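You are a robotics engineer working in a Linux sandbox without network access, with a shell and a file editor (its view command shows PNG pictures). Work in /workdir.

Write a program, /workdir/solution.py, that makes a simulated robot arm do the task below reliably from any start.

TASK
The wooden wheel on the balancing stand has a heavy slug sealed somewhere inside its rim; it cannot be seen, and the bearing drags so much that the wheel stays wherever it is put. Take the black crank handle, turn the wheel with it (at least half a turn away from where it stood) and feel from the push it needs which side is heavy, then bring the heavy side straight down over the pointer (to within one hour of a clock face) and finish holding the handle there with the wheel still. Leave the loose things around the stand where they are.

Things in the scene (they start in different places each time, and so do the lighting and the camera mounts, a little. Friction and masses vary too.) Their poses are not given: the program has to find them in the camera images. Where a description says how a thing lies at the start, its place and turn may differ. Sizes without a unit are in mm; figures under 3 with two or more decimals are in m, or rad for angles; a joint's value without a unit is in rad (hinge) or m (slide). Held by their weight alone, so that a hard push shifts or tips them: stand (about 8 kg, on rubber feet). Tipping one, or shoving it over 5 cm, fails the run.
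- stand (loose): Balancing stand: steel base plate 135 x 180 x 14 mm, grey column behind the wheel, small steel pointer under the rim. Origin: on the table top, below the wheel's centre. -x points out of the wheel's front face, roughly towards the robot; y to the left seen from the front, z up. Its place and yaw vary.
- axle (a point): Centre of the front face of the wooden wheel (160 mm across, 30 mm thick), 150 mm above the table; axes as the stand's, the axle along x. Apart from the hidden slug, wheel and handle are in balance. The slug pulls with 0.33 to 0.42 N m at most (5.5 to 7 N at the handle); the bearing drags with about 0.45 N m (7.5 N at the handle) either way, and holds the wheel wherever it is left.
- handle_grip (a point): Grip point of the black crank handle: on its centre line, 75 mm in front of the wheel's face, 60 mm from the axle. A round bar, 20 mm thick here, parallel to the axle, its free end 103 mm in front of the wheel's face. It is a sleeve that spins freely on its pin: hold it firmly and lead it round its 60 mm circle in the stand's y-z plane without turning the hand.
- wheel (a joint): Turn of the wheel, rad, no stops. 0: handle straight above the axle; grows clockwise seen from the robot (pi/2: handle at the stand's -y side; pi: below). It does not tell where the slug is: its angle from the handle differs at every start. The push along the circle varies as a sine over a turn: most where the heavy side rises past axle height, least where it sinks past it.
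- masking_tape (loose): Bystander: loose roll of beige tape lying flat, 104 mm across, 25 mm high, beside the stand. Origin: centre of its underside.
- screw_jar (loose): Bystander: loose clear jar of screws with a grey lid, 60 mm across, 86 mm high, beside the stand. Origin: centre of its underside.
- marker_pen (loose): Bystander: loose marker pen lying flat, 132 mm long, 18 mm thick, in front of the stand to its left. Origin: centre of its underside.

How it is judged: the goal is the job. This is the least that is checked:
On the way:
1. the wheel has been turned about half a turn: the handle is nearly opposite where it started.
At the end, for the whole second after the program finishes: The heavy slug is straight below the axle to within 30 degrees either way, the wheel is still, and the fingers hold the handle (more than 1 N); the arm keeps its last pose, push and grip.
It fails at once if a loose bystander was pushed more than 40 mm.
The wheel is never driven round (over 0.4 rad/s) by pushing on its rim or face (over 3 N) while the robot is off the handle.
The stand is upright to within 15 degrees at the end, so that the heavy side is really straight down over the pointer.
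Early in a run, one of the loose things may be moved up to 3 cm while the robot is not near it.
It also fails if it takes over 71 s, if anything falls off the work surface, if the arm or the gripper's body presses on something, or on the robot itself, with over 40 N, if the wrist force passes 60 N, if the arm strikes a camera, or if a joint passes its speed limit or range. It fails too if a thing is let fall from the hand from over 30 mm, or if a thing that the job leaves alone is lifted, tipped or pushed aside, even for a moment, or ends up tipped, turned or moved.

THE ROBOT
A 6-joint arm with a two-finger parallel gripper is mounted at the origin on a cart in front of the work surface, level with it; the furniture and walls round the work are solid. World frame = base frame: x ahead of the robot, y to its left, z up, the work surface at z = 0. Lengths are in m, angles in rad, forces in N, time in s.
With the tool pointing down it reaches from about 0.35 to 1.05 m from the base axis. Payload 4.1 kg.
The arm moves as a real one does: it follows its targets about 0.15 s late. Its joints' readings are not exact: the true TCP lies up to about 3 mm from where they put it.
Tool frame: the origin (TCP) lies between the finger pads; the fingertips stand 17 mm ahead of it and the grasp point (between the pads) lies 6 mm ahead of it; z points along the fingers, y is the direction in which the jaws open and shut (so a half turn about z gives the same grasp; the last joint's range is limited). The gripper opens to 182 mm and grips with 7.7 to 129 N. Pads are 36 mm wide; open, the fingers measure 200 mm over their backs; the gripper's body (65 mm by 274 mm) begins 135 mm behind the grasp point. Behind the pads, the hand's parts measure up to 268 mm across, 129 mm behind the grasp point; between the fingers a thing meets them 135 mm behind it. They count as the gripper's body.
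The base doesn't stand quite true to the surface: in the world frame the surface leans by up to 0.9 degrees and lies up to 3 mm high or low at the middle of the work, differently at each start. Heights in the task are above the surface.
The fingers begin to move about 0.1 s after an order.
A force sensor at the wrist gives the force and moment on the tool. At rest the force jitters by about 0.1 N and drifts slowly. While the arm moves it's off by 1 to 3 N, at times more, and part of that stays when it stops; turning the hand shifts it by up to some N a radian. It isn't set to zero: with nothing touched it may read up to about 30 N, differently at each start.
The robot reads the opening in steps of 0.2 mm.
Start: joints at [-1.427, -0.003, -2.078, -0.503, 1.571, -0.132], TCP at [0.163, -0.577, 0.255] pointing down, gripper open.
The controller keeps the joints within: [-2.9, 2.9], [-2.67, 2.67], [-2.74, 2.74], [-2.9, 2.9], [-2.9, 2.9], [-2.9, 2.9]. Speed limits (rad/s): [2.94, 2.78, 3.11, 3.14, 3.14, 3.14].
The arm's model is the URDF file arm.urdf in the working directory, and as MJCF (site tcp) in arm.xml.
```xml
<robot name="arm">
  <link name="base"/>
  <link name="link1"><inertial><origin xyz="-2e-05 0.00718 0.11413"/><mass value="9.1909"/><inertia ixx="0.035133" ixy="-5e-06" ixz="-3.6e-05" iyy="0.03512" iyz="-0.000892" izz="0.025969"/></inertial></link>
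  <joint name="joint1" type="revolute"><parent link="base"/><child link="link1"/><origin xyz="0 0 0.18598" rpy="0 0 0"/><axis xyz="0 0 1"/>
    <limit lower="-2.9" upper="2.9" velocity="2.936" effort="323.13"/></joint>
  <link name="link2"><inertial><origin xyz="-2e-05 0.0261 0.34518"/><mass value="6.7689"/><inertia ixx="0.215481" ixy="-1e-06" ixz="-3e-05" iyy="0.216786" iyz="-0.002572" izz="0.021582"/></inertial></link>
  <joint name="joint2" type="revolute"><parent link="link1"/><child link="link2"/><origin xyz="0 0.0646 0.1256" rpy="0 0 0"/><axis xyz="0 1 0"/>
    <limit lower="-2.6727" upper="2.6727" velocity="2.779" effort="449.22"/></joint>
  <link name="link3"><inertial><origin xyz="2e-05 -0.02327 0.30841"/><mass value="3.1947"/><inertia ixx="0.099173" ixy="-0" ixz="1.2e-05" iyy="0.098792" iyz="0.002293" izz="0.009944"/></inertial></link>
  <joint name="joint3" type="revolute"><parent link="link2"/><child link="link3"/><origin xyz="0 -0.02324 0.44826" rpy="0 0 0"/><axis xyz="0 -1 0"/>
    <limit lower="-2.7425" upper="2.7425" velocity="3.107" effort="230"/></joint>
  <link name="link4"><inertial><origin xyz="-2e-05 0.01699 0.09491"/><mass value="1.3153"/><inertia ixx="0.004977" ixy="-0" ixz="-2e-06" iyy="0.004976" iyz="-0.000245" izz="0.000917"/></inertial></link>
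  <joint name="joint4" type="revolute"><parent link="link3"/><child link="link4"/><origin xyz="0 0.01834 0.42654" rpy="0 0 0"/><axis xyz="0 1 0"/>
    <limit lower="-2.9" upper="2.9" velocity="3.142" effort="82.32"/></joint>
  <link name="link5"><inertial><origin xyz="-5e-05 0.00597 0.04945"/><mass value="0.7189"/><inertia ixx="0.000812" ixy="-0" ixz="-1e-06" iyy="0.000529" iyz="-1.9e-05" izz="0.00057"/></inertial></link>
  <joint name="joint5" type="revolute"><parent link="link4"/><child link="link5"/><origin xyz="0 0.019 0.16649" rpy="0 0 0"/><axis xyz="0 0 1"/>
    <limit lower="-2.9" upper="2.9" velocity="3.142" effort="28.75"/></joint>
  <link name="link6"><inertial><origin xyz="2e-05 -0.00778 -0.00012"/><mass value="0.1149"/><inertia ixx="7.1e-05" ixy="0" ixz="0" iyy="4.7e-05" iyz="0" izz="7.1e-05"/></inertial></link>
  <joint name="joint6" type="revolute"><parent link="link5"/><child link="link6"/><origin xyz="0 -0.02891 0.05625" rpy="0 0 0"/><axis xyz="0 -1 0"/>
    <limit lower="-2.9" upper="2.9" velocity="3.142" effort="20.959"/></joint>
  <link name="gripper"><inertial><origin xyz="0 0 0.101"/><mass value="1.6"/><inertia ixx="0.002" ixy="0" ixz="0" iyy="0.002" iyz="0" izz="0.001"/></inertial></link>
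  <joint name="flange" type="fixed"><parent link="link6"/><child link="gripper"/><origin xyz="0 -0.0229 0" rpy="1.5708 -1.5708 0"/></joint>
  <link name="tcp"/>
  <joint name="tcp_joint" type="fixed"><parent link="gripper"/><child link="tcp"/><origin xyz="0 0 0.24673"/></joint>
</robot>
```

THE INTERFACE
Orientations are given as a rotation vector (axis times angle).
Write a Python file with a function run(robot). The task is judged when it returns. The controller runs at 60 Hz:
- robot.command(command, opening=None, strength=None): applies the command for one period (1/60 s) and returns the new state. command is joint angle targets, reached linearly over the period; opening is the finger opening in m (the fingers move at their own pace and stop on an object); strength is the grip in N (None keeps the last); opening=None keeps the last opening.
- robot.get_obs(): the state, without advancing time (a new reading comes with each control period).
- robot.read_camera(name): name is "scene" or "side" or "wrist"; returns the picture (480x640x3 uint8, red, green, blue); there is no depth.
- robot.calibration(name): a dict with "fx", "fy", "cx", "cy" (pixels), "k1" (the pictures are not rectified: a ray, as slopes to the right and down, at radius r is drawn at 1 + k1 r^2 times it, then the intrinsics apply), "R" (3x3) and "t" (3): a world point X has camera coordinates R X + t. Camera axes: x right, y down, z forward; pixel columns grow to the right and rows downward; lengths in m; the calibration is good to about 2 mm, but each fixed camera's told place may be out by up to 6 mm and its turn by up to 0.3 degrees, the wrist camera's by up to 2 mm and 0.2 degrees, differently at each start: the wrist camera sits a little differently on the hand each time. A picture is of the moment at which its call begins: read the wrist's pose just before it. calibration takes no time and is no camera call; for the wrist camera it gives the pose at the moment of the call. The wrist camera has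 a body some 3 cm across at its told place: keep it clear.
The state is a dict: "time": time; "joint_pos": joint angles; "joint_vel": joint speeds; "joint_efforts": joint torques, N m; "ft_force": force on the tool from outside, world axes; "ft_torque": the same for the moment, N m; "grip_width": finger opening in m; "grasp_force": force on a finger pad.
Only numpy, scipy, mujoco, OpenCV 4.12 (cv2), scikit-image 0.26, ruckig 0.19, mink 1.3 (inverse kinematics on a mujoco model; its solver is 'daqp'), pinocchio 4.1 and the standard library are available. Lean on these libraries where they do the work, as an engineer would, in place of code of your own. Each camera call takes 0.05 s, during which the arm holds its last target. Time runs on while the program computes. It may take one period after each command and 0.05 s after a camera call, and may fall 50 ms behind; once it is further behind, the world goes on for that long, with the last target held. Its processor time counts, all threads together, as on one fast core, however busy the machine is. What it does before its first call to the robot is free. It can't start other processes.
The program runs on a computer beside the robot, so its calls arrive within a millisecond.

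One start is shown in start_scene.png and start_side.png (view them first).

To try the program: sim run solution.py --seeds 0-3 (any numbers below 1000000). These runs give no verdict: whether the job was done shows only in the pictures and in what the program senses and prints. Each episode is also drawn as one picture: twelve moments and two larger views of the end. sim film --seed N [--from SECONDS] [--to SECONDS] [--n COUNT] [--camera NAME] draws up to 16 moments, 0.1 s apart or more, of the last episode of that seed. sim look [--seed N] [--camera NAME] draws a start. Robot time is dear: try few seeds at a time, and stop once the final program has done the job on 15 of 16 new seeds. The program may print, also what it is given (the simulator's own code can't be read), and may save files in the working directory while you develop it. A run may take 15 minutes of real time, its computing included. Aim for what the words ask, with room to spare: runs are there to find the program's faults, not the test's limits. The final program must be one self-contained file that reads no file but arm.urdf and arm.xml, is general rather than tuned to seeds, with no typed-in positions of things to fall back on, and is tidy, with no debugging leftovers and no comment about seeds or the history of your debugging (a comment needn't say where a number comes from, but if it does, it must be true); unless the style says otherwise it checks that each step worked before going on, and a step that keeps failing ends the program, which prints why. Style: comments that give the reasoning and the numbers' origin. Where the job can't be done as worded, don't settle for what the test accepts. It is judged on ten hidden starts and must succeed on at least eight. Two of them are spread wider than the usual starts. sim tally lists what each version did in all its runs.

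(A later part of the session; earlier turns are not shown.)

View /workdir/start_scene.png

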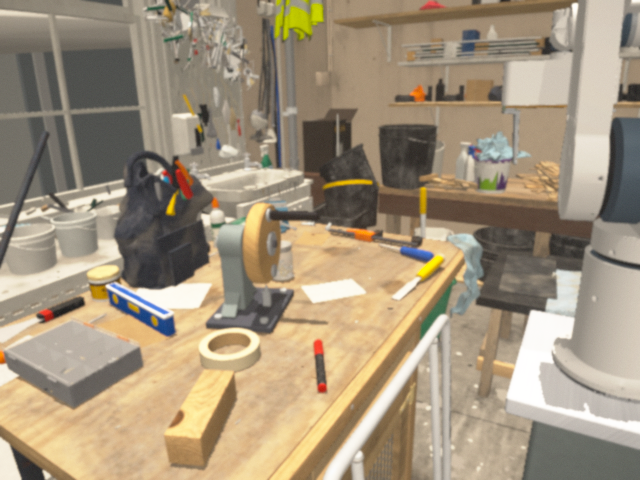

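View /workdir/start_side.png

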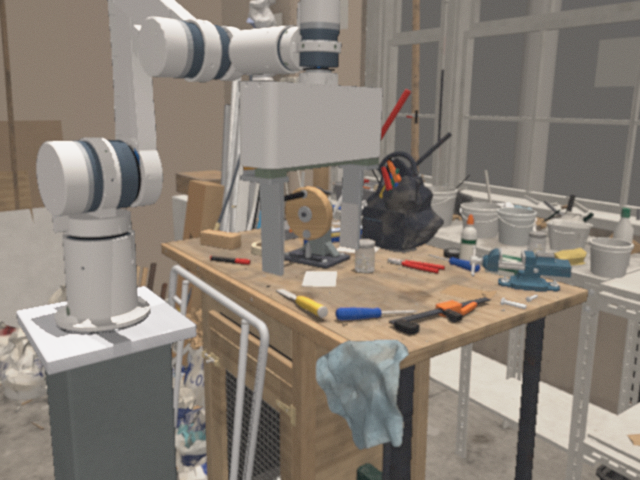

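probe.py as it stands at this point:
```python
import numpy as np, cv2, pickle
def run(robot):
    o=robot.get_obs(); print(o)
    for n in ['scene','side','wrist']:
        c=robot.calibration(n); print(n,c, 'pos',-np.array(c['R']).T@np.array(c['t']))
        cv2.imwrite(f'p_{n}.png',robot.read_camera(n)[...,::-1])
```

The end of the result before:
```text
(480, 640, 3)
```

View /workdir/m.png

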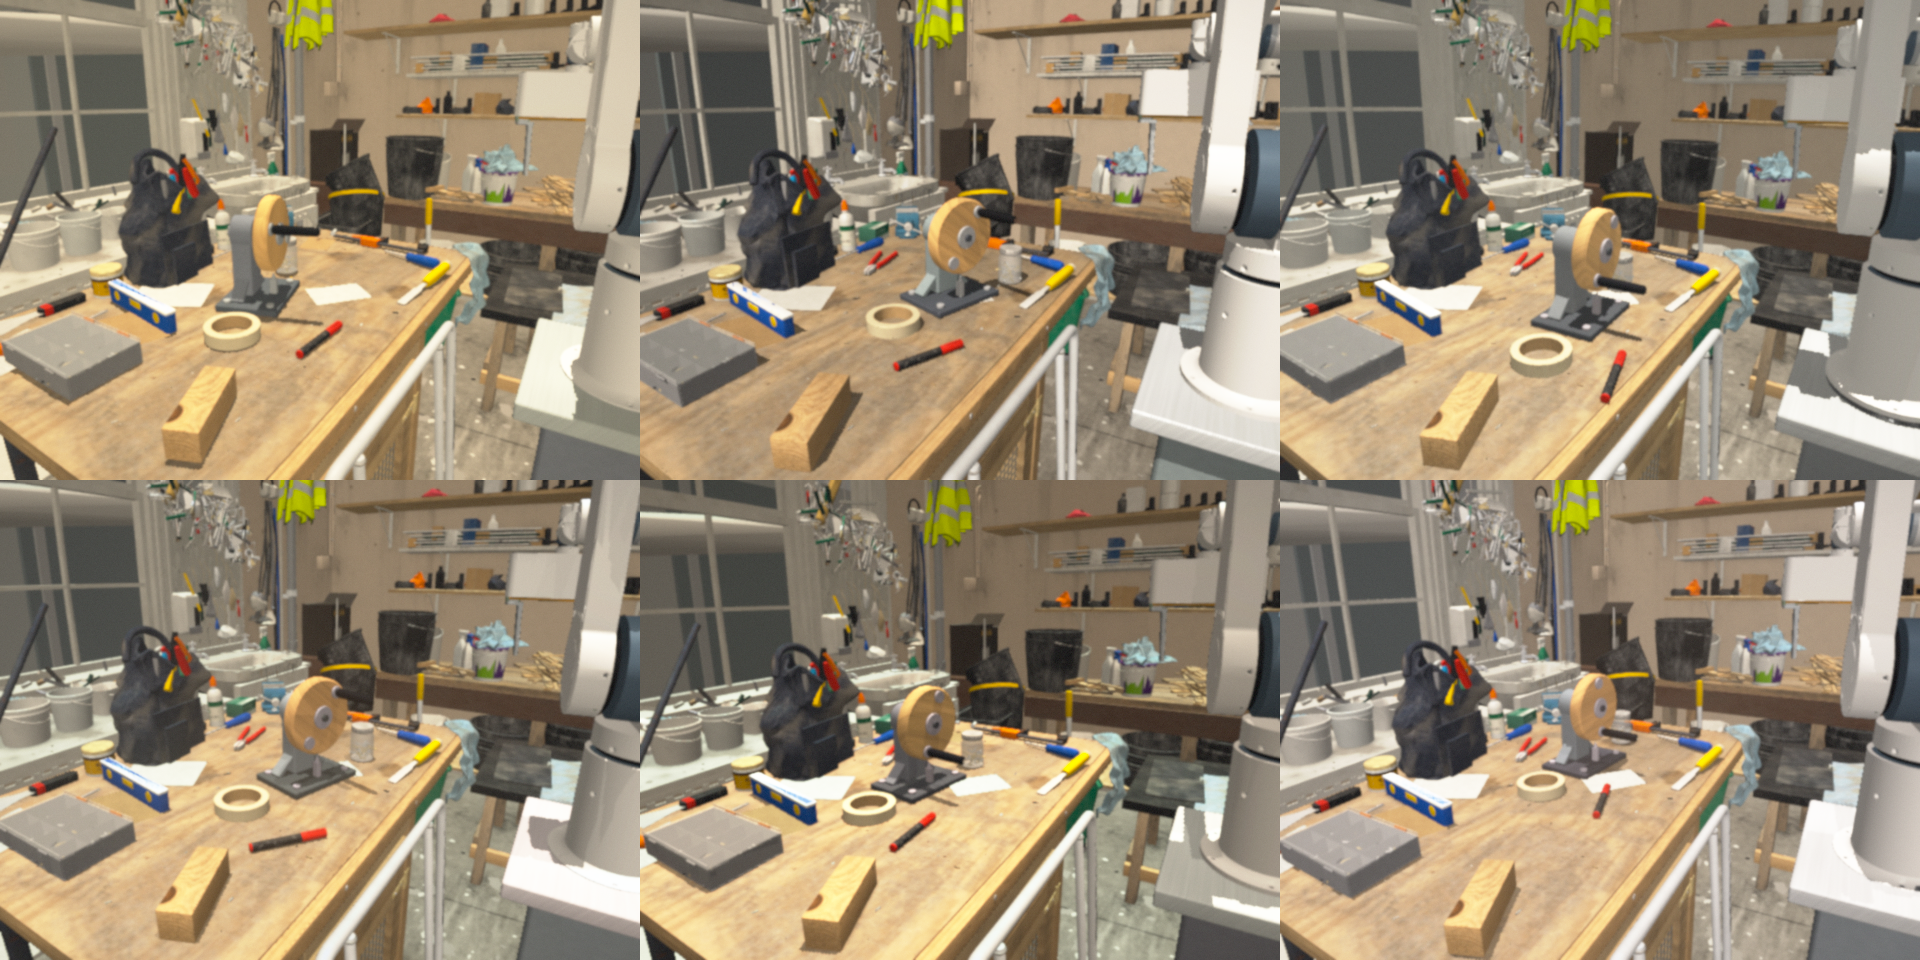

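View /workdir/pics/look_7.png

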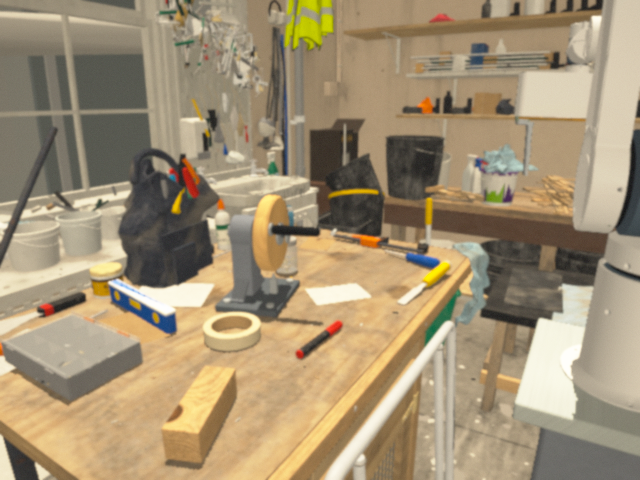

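```bash
cd /workdir; cat > k.py <<'E'
import numpy as np, mujoco
from scipy.spatial.transform import Rotation as Rot
m=mujoco.MjModel.from_xml_path('arm.xml'); d=mujoco.MjData(m)
d.qpos[:]=[-1.42752017, -0.00297331, -2.07831521, -0.50315436,  1.57080271,-0.1315582]
mujoco.mj_kinematics(m,d); p=d.site_xpos[0]; R=d.site_xmat[0].reshape(3,3); print(p,R)
Rc=np.array([[-9.62585849e-01, -2.70975882e-01, -7.44900801e-04],[-2.65669654e-01,  9.43188046e-01,  1.99539330e-01],[-5.33677644e-02,  1.92271633e-01, -9.79889535e-01]])
print(R.T@(np.array([ 0.19237104, -0.64398918,  0.4815264 ])-p), R.T@Rc.T)
Rs=np.array([[-0.87530703, -0.48274524, -0.02818939],[-0.11373074,  0.26217365, -0.95829552],[ 0.47000312, -0.8355968 , -0.28438541]]);c=np.array([0.09671573,0.74678809,0.40681515])
for u,v in [(268,243),(275,232),(327,238),(318,247),(323,237),(293,240),(322,228)]:
    r=Rs.T@[(u-317.6)/450.6,(v-240.3)/450.6,1]; print(c+r*(0.15-c[2])/r[2])
E
python k.py
```

```text
[ 0.16276611 -0.57705416  0.25479486] [[ 2.71383842e-01 -9.62471181e-01 -1.88793195e-04]
 [-9.62470213e-01 -2.71383839e-01  1.37886600e-03]
 [-1.37835421e-03 -1.92494127e-04 -9.99999032e-01]]
[ 0.07214475 -0.01037246 -0.2268292 ] [[-4.23004277e-04 -9.80163887e-01 -1.98188234e-01]
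 [ 9.99999758e-01 -3.05017513e-04 -6.25855722e-04]
 [ 5.52990306e-04 -1.98188450e-01  9.80163778e-01]]
[0.60285011 0.04808926 0.15      ]
[ 0.63632502 -0.02616742  0.15      ]
[ 0.51146422 -0.02985532  0.15      ]
[0.49874588 0.03124777 0.15      ]
[ 0.52243322 -0.03307788  0.15      ]
[0.56798316 0.01020343 0.15      ]
[ 0.55824446 -0.09514855  0.15      ]
```

```bash
cd /workdir; mkdir -p data; cat > probe.py <<'E'
import numpy as np, cv2, pickle, mujoco, mink, time
from scipy.spatial.transform import Rotation as Rot
m=mujoco.MjModel.from_xml_path('arm.xml')
cfg=mink.Configuration(m); task=mink.FrameTask('tcp','site',1.0,1.0)
def ik(p,R,q,n=30):
    cfg.update(q); task.set_target(mink.SE3.from_rotation_and_translation(mink.SO3.from_matrix(R),np.array(p,float)))
    for i in range(n):
        cfg.integrate_inplace(mink.solve_ik(cfg,[task],1.0,'daqp',damping=1e-3 if n>5 else 1e-8),1.0)
    return cfg.q.copy()
def ori(yaw,tilt): return Rot.from_euler('ZY',[yaw,-tilt]).as_matrix()@np.diag([1.,-1,-1])
def run(robot):
    o=robot.get_obs(); q=o['joint_pos'].copy(); shots=[]; log=[]
    tag=int(abs(robot.calibration('scene')['fx'])*1000)%100000
    def cmd(qq,ph):
        o=robot.command(qq); log.append((ph,qq.copy(),o))
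    def go(qt,T):
        nonlocal q
        for s in np.linspace(0,1,int(T*60)): cmd(q+(qt-q)*(10*s**3-15*s**4+6*s**5),'go')
        q=qt
        for i in range(25): cmd(q,'rest')
    def shot(n):
        c=robot.calibration(n); shots.append((n,c,robot.read_camera(n),robot.get_obs()['joint_pos']))
    shot('scene');shot('side')
    q0=q.copy(); q0[0]=0
    go(ik([0.3,-0.45,0.38],ori(-0.9,0),q),1.2); shot('scene');shot('side')
    for p,y,t in [([0.48,0,0.38],0,0.35),([0.47,0.1,0.30],-0.0,0.2),([0.47,-0.1,0.30],0,0.2),([0.5,0,0.3],0,0)]:
        go(ik(p,ori(y,t),q0),2.0); print(q.round(2)); shot('wrist')
    shot('scene');shot('side')
    if tag%2==0 or 1:
      c=np.array([0.5,0,0.36]);R=ori(0,0)
      if len(open('mode').read())>1:
        for w in (0.6,-0.6,1.2,-1.2):
            T=2*np.pi/abs(w)+0.5
            n=int(T*60); v=np.minimum(1,np.minimum(np.arange(n),np.arange(n)[::-1])/30); a=np.cumsum(v)/v.sum()*2*np.pi*np.sign(w)
            for th in a:
                q=ik(c+0.06*np.array([0,np.sin(th),-np.cos(th)]),R,q,2); cmd(q,f'c{w}')
            for i in range(60): cmd(q,'rest')
    pickle.dump((shots,log),open(f'data/p_{tag}.pkl','wb')); print(tag)
E
echo yes > mode; sim run probe.py --seeds 1-2; ls data
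```

```text
seed 1: ran (50.53 s, 0.05 s of it while the program computed)
  peaks (forces smoothed over 0.04 s; joint_speed as a share of its limit): {'wrist_N': 2.15, 'joint_speed': 0.29}
  printed:
    [-0.21 -0.61 -2.4  -0.56  1.64 -0.2 ]
    [ 0.05 -0.45 -2.42 -0.6   1.56  0.05]
    [-0.43 -0.46 -2.42 -0.57  1.65 -0.42]
    [-0.16 -0.3  -2.21 -0.34  1.57 -0.16]
    50651
seed 2: ran (50.48 s)
  peaks (forces smoothed over 0.04 s; joint_speed as a share of its limit): {'wrist_N': 2.14, 'joint_speed': 0.29}
  printed:
    [-0.21 -0.61 -2.4  -0.56  1.64 -0.2 ]
    [ 0.05 -0.45 -2.42 -0.6   1.56  0.05]
    [-0.43 -0.46 -2.42 -0.57  1.65 -0.42]
    [-0.16 -0.3  -2.21 -0.34  1.57 -0.16]
    50651
seed 1 drawn, picture: /workdir/pics/film_3_1.png
seed 2 drawn, picture: /workdir/pics/film_3_2.png
2 run
p_50651.pkl
```

```bash
cd /workdir; python -c "
import pickle,cv2,numpy as np
shots,log=pickle.load(open('data/p_50651.pkl','rb'))
ims=[s[2][...,::-1] for s in shots]
cv2.imwrite('m.png',np.vstack([np.hstack([ims[3],ims[4],ims[5]]),np.hstack([ims[6],ims[7],ims[9]])]))
"; python -c "import matplotlib; print(matplotlib.__version__)"
```

View /workdir/m.png

```text
Traceback (most recent call last):
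  File "<string>", line 1, in <module>
    import matplotlib; print(matplotlib.__version__)
    ^^^^^^^^^^^^^^^^^
ModuleNotFoundError: No module named 'matplotlib'
```

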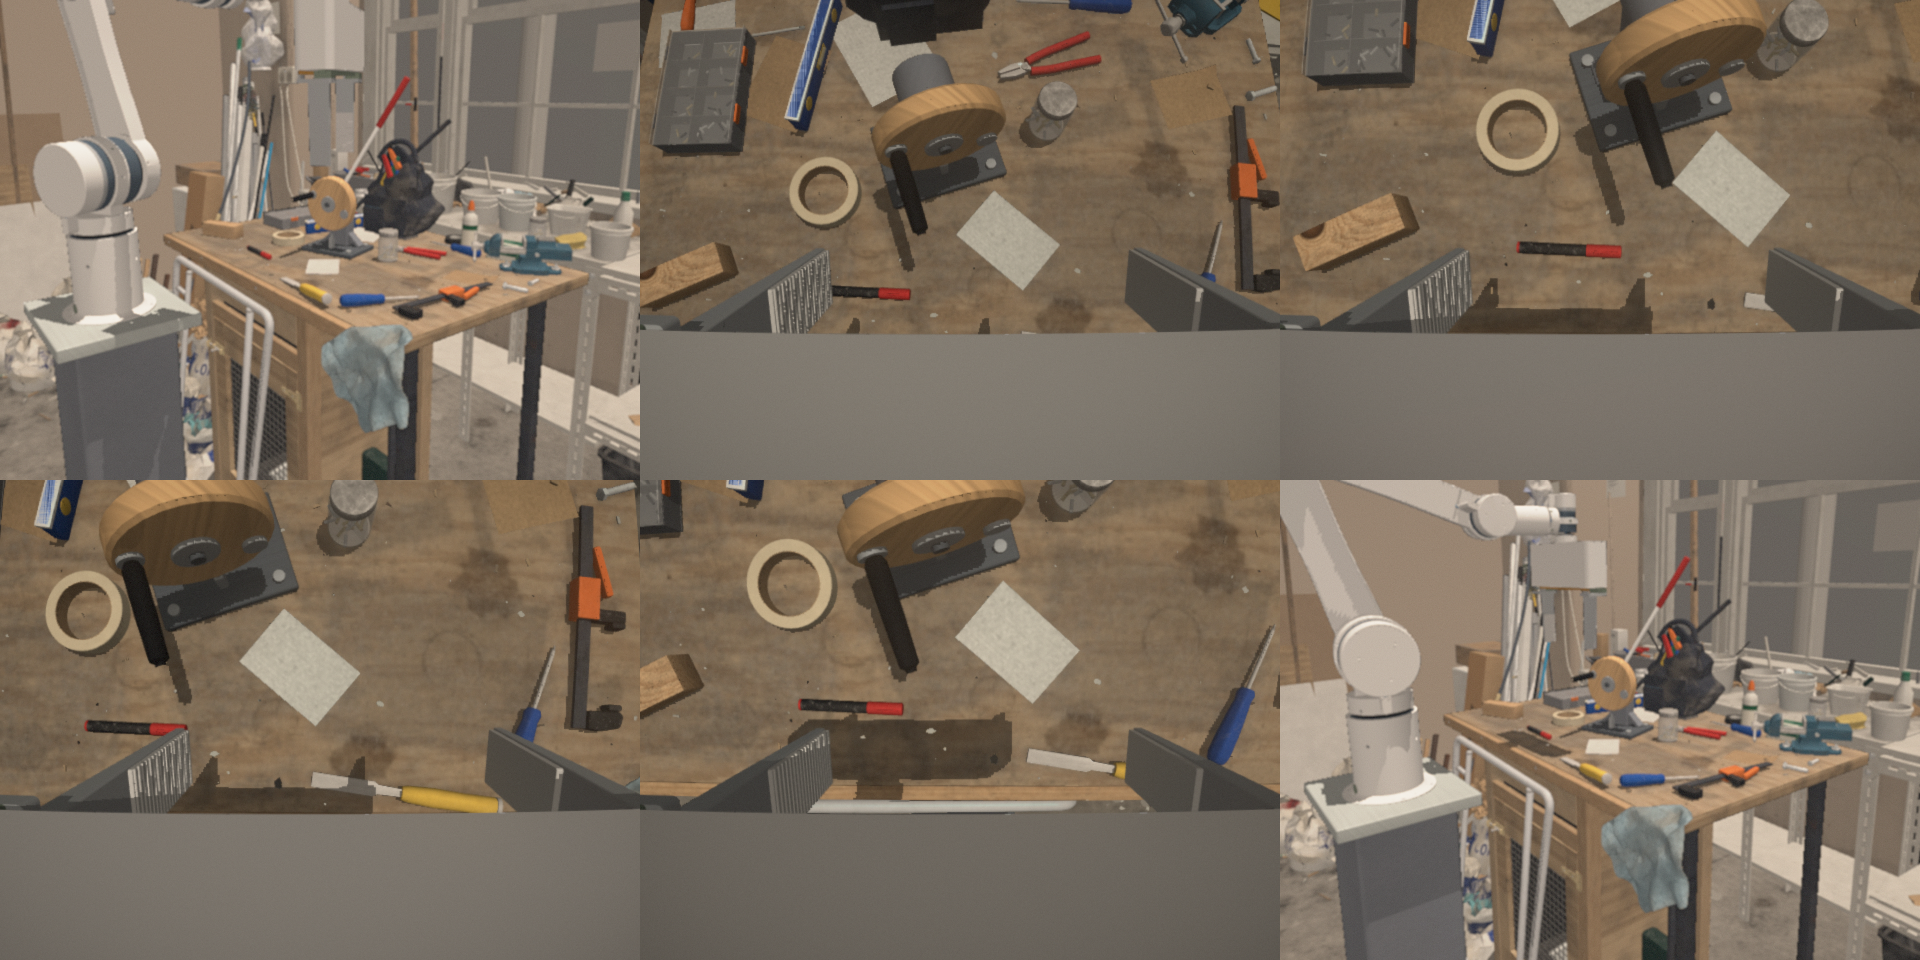

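```bash
cd /workdir; cat > plot.py <<'E'
import cv2,numpy as np
COL=[(0,0,220),(0,160,0),(220,0,0),(0,160,200),(160,0,160),(100,100,0)]
def plot(panels,fn='m.png',W=1500,H=260):
    out=[]
    for title,x,ys in panels:
        im=np.full((H,W,3),255,np.uint8); ys=np.array(ys,float).reshape(len(x),-1); x=np.array(x,float)
        lo,hi=np.nanmin(ys),np.nanmax(ys); hi+=1e-9
        X=60+(x-x.min())/(np.ptp(x)+1e-9)*(W-70); f=lambda y:H-20-(y-lo)/(hi-lo)*(H-40)
        for v in np.linspace(lo,hi,5): cv2.line(im,(60,int(f(v))),(W,int(f(v))),(225,)*3); cv2.putText(im,f'{v:.2f}',(0,int(f(v))),0,.4,(0,0,0))
        for v in np.linspace(x.min(),x.max(),11): u=int(60+(v-x.min())/(np.ptp(x)+1e-9)*(W-70)); cv2.putText(im,f'{v:.1f}',(u-20,H-4),0,.4,(0,0,0))
        if lo<0<hi: cv2.line(im,(60,int(f(0))),(W,int(f(0))),(150,)*3)
        for k in range(ys.shape[1]): cv2.polylines(im,[np.c_[X,f(ys[:,k])].astype(np.int32)],False,COL[k%6],1,cv2.LINE_AA)
        cv2.putText(im,title,(70,14),0,.5,(0,0,0)); out.append(im)
    cv2.imwrite(fn,np.vstack(out))
E
python -c "
import pickle,cv2,numpy as np
from plot import plot
shots,log=pickle.load(open('data/p_50651.pkl','rb'))
g=lambda k:np.array([l[2][k] for l in log]); t=g('time'); F=g('ft_force'); M=g('ft_torque')
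plot([('F',t,F-F[700]),('M',t,M-M[700]),('qd',t,g('joint_vel')),('eff',t,g('joint_efforts')),('q-cmd',t,g('joint_pos')-np.array([l[1] for l in log]))])
a=cv2.resize(shots[4][2][30:280,190:420,::-1],None,fx=4,fy=4,interpolation=cv2.INTER_CUBIC)
b=cv2.resize(shots[6][2][0:250,80:310,::-1],None,fx=4,fy=4,interpolation=cv2.INTER_CUBIC)
cv2.imwrite('z.png',(255*(np.hstack([a,b])/255)**.7).astype(np.uint8))
"
```

View /workdir/m.png

View /workdir/z.png

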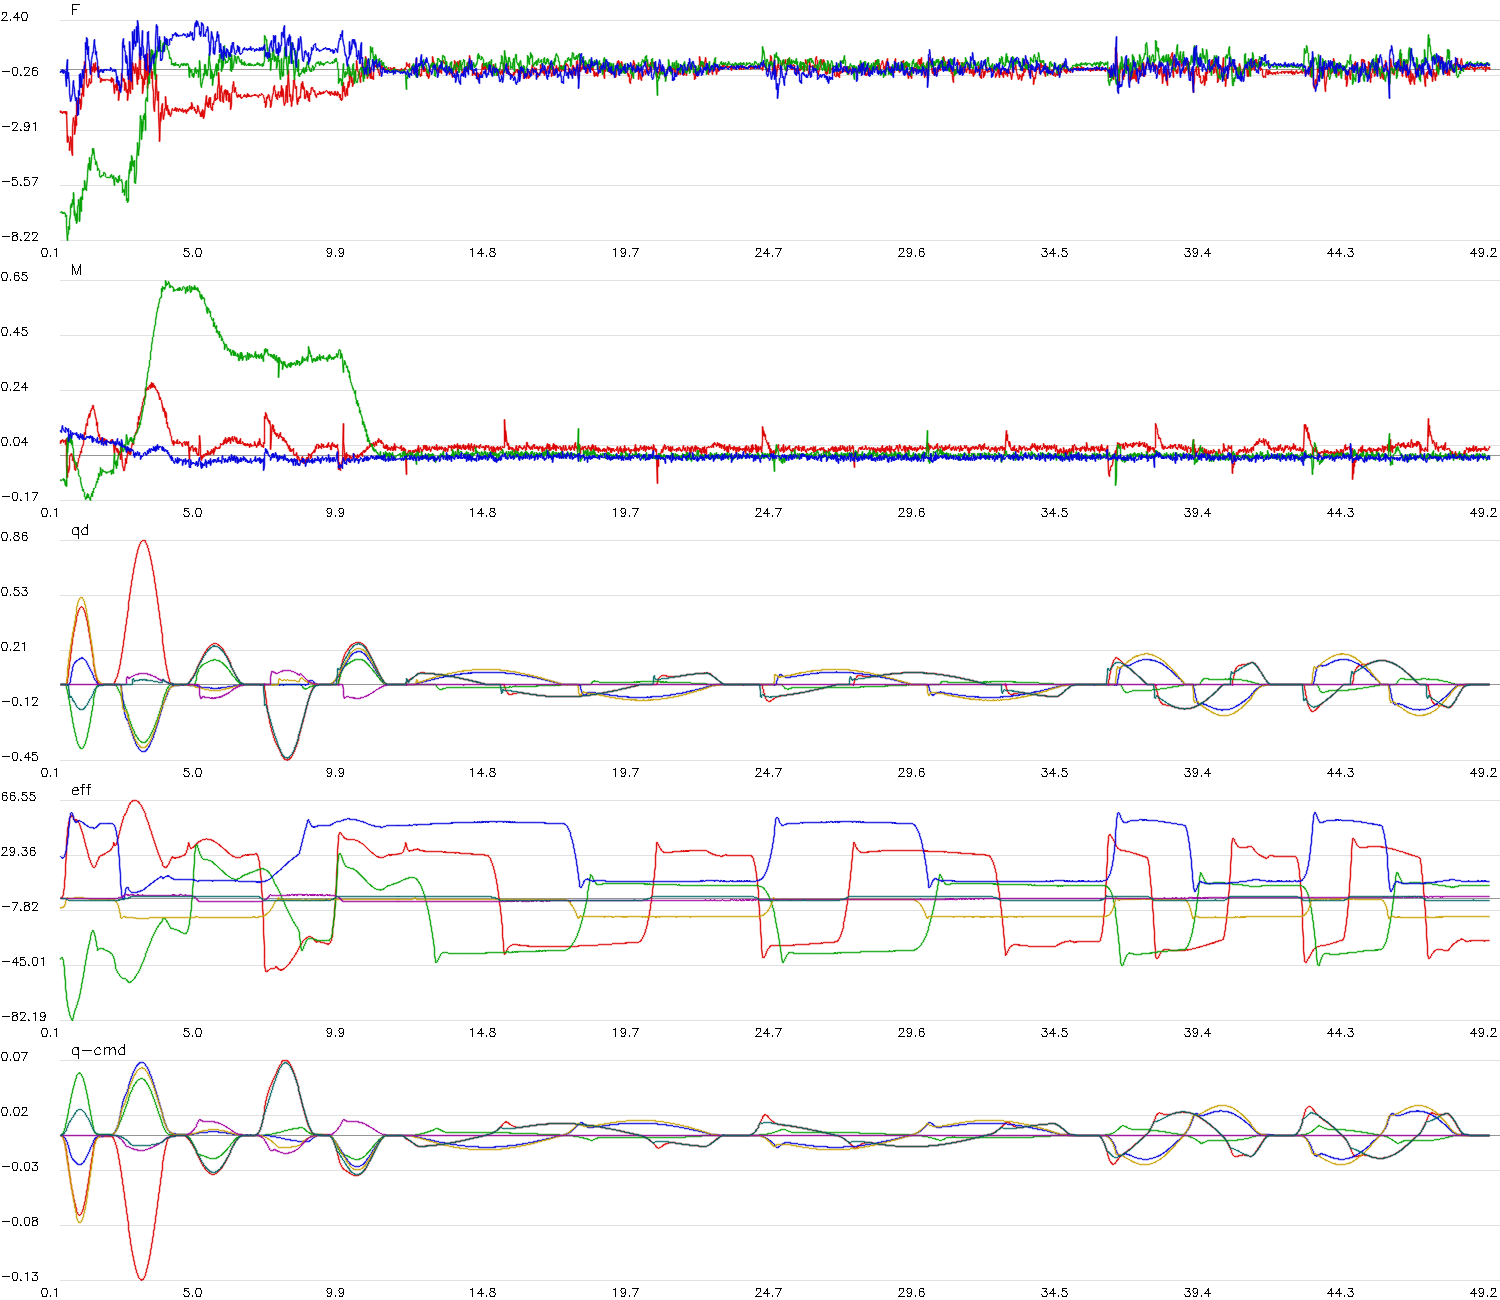

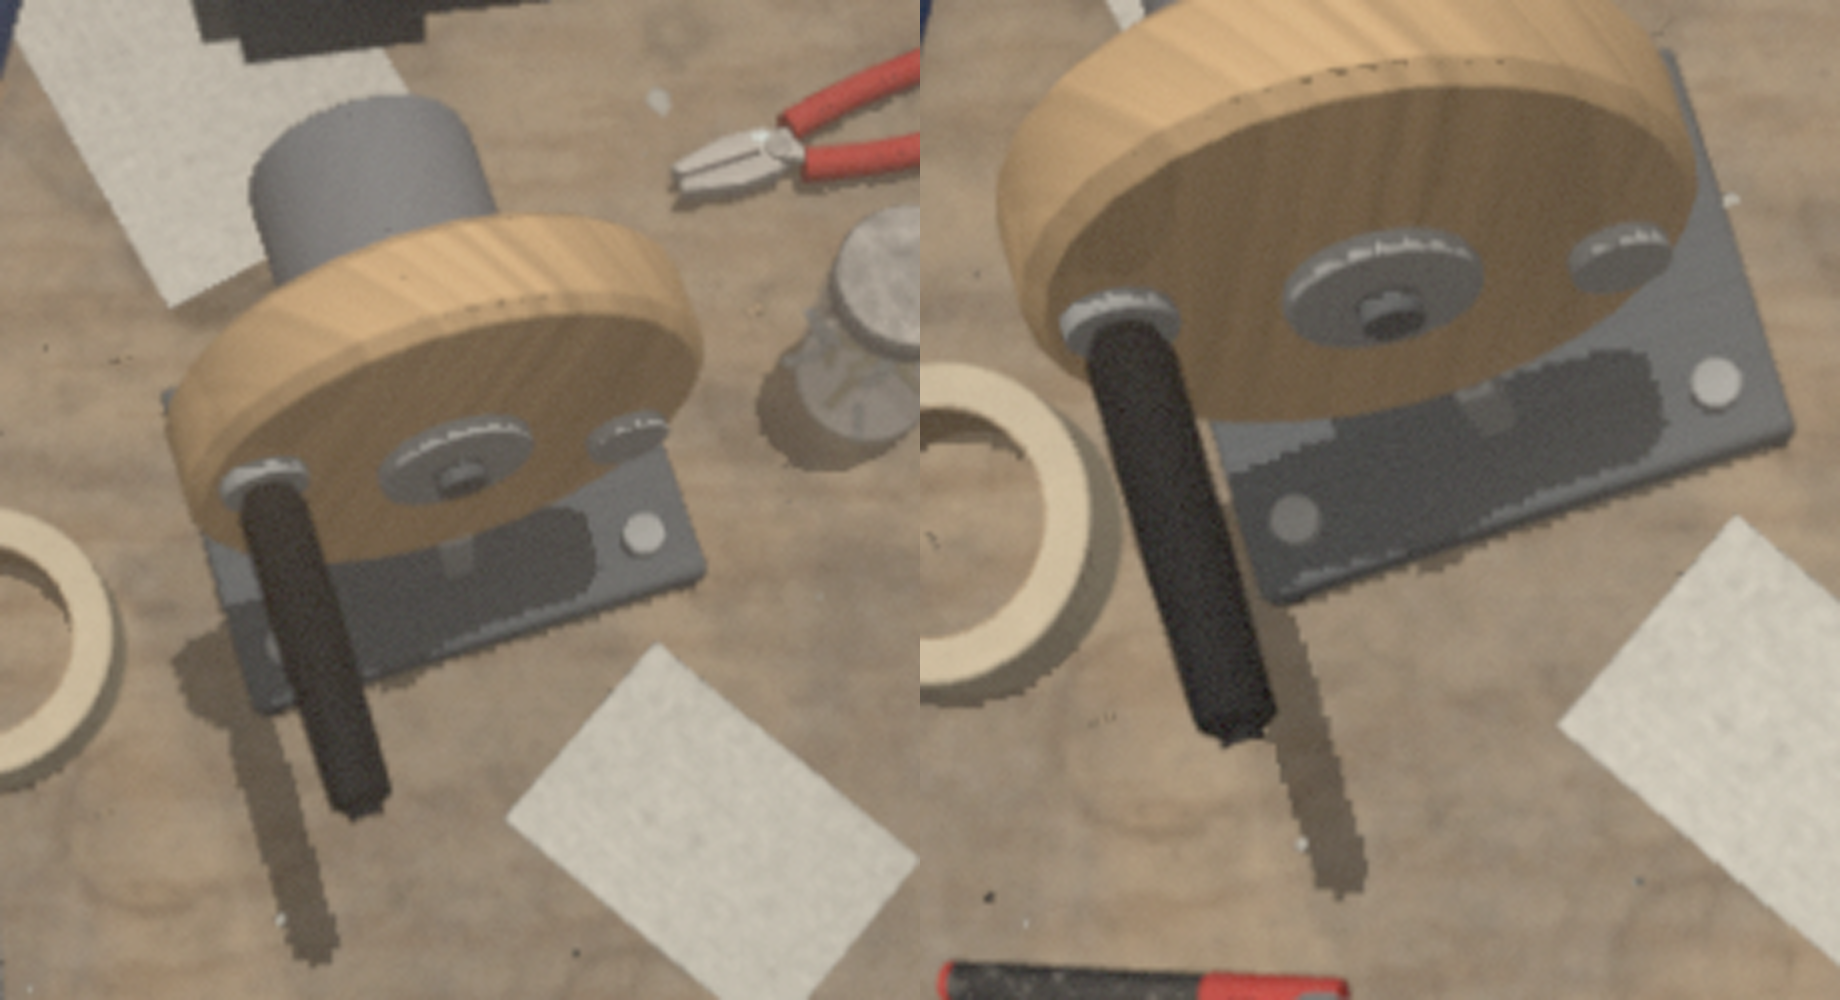

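```bash
cd /workdir; cat > an1.py <<'E'
import pickle,cv2,numpy as np,mujoco
from plot import plot
m=mujoco.MjModel.from_xml_path('arm.xml'); d=mujoco.MjData(m)
def fk(q):
    d.qpos[:]=q; mujoco.mj_kinematics(m,d); return d.site_xpos[0].copy()
shots,log=pickle.load(open('data/p_50651.pkl','rb'))
log=log[700:]
g=lambda k:np.array([l[2][k] for l in log]); t=g('time'); q=g('joint_pos'); qc=np.array([l[1] for l in log])
P=np.array([fk(x) for x in q])-[.5,0,.36]
qd=np.array([np.interp(t-0.15,t,qc[:,j]) for j in range(6)]).T
plot([('x, radial mm',t,1e3*np.c_[P[:,0],np.hypot(P[:,1],P[:,2])-.06]),('q - delayed cmd mrad',t,1e3*(q-qd)),('zoom',t[:750],1e3*(q-qd)[:750]),('eff',t[:750],g('joint_efforts')[:750])],H=320)
E
python an1.py; cp m.png m1.png
python - <<'E'
s=open('/workdir/probe.py').read()
s=s.replace("tag=int(abs(robot.calibration('scene')['fx'])*1000)%100000","tag=int(abs(robot.calibration('scene')['t'][0])*1e6)%100000")
s=s.replace("[([0.48,0,0.38],0,0.35),([0.47,0.1,0.30],-0.0,0.2),([0.47,-0.1,0.30],0,0.2),([0.5,0,0.3],0,0)]","[([0.52,0,0.42],0,0.42),([0.53,0.08,0.33],-0.0,0.42),([0.53,-0.08,0.33],0,0.42)]").replace(",2.0); print(q.round(2))",",1.5)")
open('/workdir/probe.py','w').write(s)
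E
echo > mode; sim run probe.py --seeds 3-8 | grep -v picture
```

View /workdir/m1.png

```text
seed 3: ran (9.12 s)
  peaks (forces smoothed over 0.04 s; joint_speed as a share of its limit): {'wrist_N': 2.46, 'joint_speed': 0.39}
  printed:
    69352
seed 4: ran (9.12 s)
  peaks (forces smoothed over 0.04 s; joint_speed as a share of its limit): {'wrist_N': 2.47, 'joint_speed': 0.39}
  printed:
    79662
seed 5: ran (9.12 s)
  peaks (forces smoothed over 0.04 s; joint_speed as a share of its limit): {'wrist_N': 2.48, 'joint_speed': 0.39}
  printed:
    97414
seed 6: ran (9.12 s)
  peaks (forces smoothed over 0.04 s; joint_speed as a share of its limit): {'wrist_N': 2.47, 'joint_speed': 0.39}
  printed:
    94480
seed 7: ran (9.12 s)
  peaks (forces smoothed over 0.04 s; joint_speed as a share of its limit): {'wrist_N': 2.47, 'joint_speed': 0.39}
  printed:
    67756
seed 8: ran (9.12 s)
  peaks (forces smoothed over 0.04 s; joint_speed as a share of its limit): {'wrist_N': 2.48, 'joint_speed': 0.39}
  printed:
    74969
6 run
```

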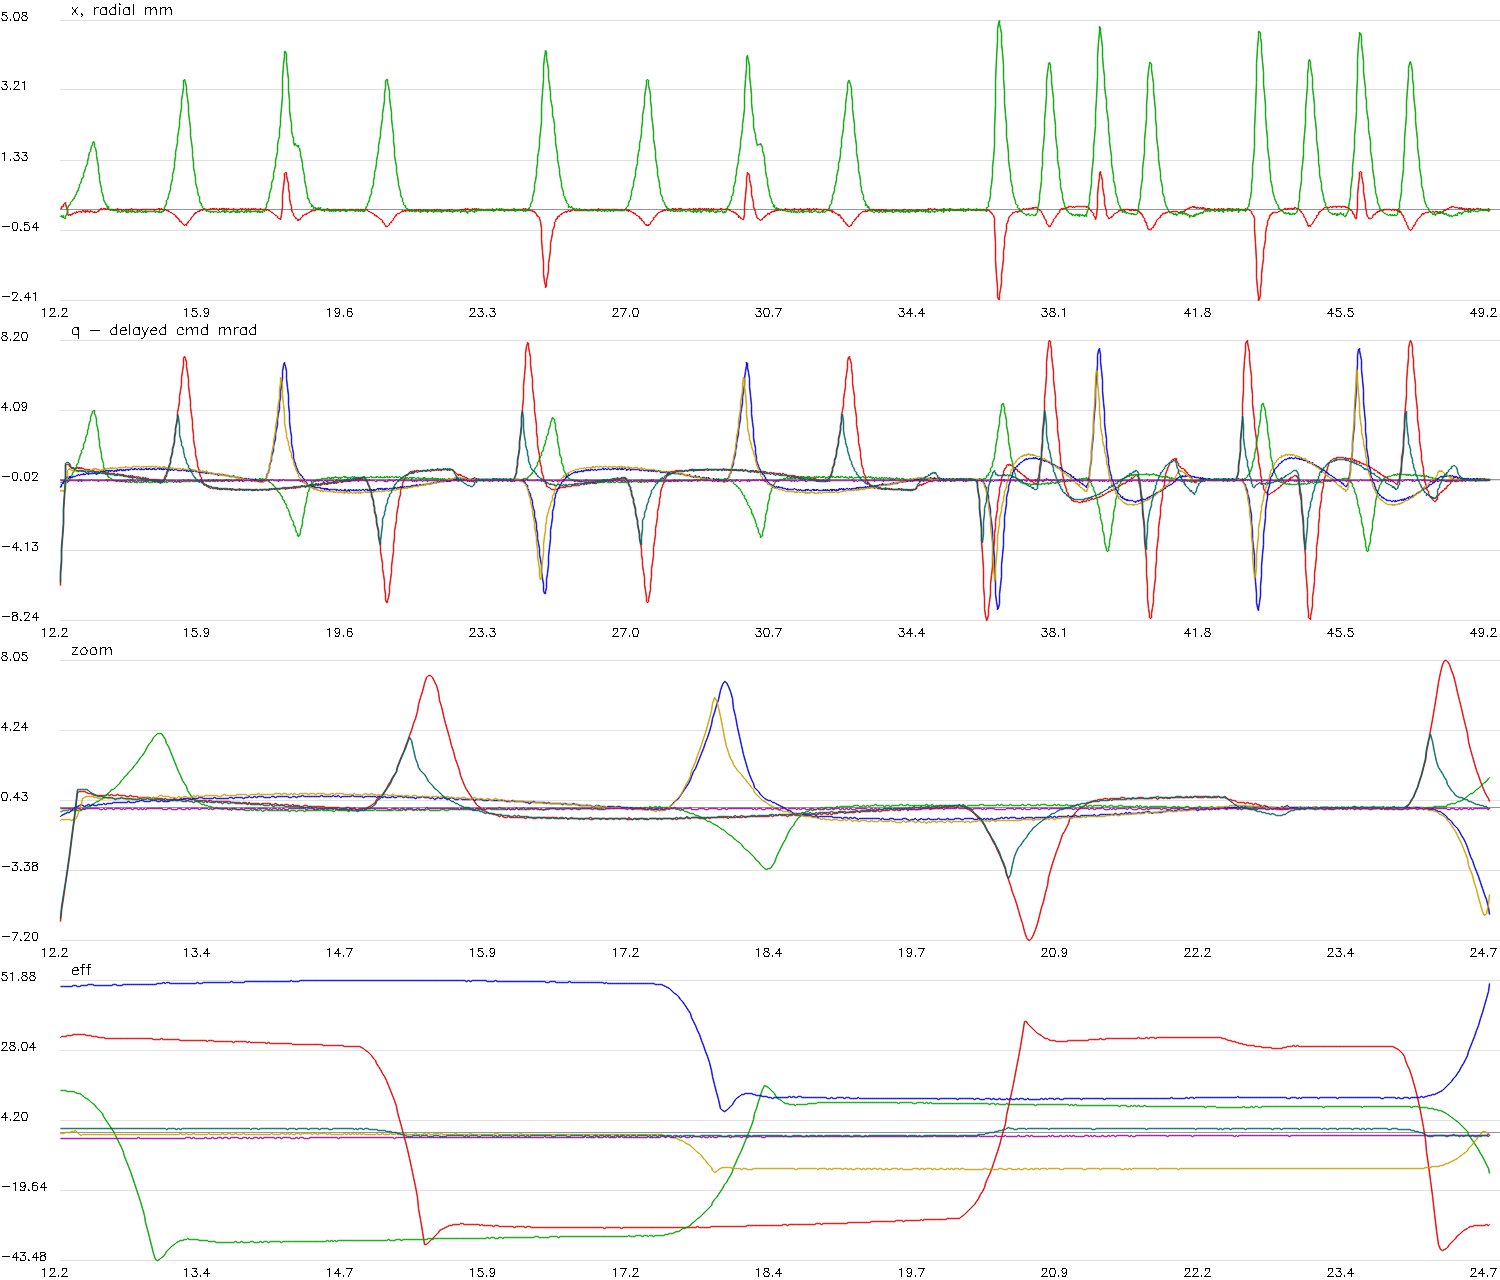

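```bash
cd /workdir; cat > an2.py <<'E'
import pickle,cv2,numpy as np,mujoco,glob
from plot import plot
from scipy.optimize import least_squares
from scipy.signal import lfilter
m=mujoco.MjModel.from_xml_path('arm.xml'); d=mujoco.MjData(m)
def grav(q):
    d.qpos[:]=q; d.qvel[:]=0; mujoco.mj_forward(m,d); return d.qfrc_bias.copy()
shots,log=pickle.load(open('data/p_50651.pkl','rb'))
log=log[690:]
g=lambda k:np.array([l[2][k] for l in log]); t=g('time'); q=g('joint_pos'); v=g('joint_vel'); qc=np.array([l[1] for l in log])
tau=g('joint_efforts')-np.array([grav(x) for x in q]); P=[]
for j in [0,1,2,3,5]:
    def f(p,ret=False):
        tt=np.arange(t[0],t[-1],1/600); r=np.interp(tt-p[0],t,qc[:,j]); a=np.exp(-1/600/abs(p[1]))
        r=lfilter([1-a],[1,-a],r-r[0])+r[0]; rd=np.gradient(r,tt)
        r=np.interp(t,tt,r); rd=np.interp(t,tt,rd); e=r-q[:,j]; I=(np.cumsum(e)-e/2)/60
        A=np.c_[e,I,rd,v[:,j],np.gradient(rd,t),np.ones_like(t),t,q[:,j]][60:]; c=np.linalg.lstsq(A,tau[60:,j],rcond=None)[0]
        return (c,A@c) if ret else A@c-tau[60:,j]
    s=min((least_squares(f,x0,diff_step=1e-2) for x0 in ([.05,.08],[.1,.02],[.01,.1])),key=lambda s:s.cost); c,y=f(s.x,1)
    print(j,s.x.round(4),c.round(1),'rms',s.fun.std().round(2),'fric',np.median(np.abs(tau[np.abs(v[:,j])>.01,j])))
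    P.append((str(j),t[60:],np.c_[y,tau[60:,j]]))
plot(P,'m1.png')
ims=[]
for f in sorted(glob.glob('data/p_*.pkl')):
    shots,log=pickle.load(open(f,'rb'))
    if len(log)>1000: continue
    ims.append(np.hstack([shots[k][2][:340,:,::-1] for k in (4,5,6)]))
    tau=np.array([l[2]['joint_efforts']-grav(l[2]['joint_pos']) for l in log]); v=np.array([l[2]['joint_vel'] for l in log])
    print(f,[np.median((tau[:,j]*np.sign(v[:,j]))[abs(v[:,j])>.02]).round(2) for j in range(6)])
cv2.imwrite('m.png',np.vstack(ims))
E
python an2.py
```

View /workdir/m.png

```text
0 [0.0472 0.1138] [ 4.93330e+03  1.84368e+04  4.22000e+02 -3.88500e+02 -1.10000e+00
  7.70000e+01  0.00000e+00  3.36800e+02] rms 0.22 fric 31.962469763503268
1 [0.0017 0.3271] [11137.9 25533.1   837.1  -475.7   -39.3  1438.2    -0.   4750.5] rms 0.25 fric 23.451922281804983
2 [ 0.0288 -0.0068] [ 1.86440e+03  1.31047e+04 -4.61000e+01 -1.82100e+02  1.50000e+00
 -3.07720e+03  0.00000e+00 -1.40320e+03] rms 0.14 fric 20.008674523336587
3 [0.0517 0.0798] [ 1.1137e+03  4.7040e+03  2.1200e+01 -3.2500e+01  5.0000e-01 -1.2300e+01
 -0.0000e+00 -5.3200e+01] rms 0.07 fric 5.938966461163388
5 [0.0183 0.0871] [ 3.3800e+02  1.6035e+03 -9.3000e+00 -5.0000e+00  3.0000e-01 -8.5000e+00
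 -0.0000e+00 -6.0000e+01] rms 0.05 fric 1.2166662212630066
data/p_67756.pkl [np.float64(40.46), np.float64(27.58), np.float64(21.5), np.float64(6.15), np.float64(2.22), np.float64(1.25)]
data/p_69352.pkl [np.float64(40.49), np.float64(27.79), np.float64(21.59), np.float64(6.17), np.float64(2.22), np.float64(1.24)]
data/p_74969.pkl [np.float64(40.45), np.float64(27.7), np.float64(21.32), np.float64(6.16), np.float64(2.23), np.float64(1.25)]
data/p_79662.pkl [np.float64(40.43), np.float64(28.05), np.float64(21.5), np.float64(6.17), np.float64(2.23), np.float64(1.25)]
data/p_94480.pkl [np.float64(40.35), np.float64(27.9), np.float64(21.31), np.float64(6.16), np.float64(2.23), np.float64(1.24)]
data/p_97414.pkl [np.float64(40.41), np.float64(27.68), np.float64(21.44), np.float64(6.15), np.float64(2.22), np.float64(1.25)]
```

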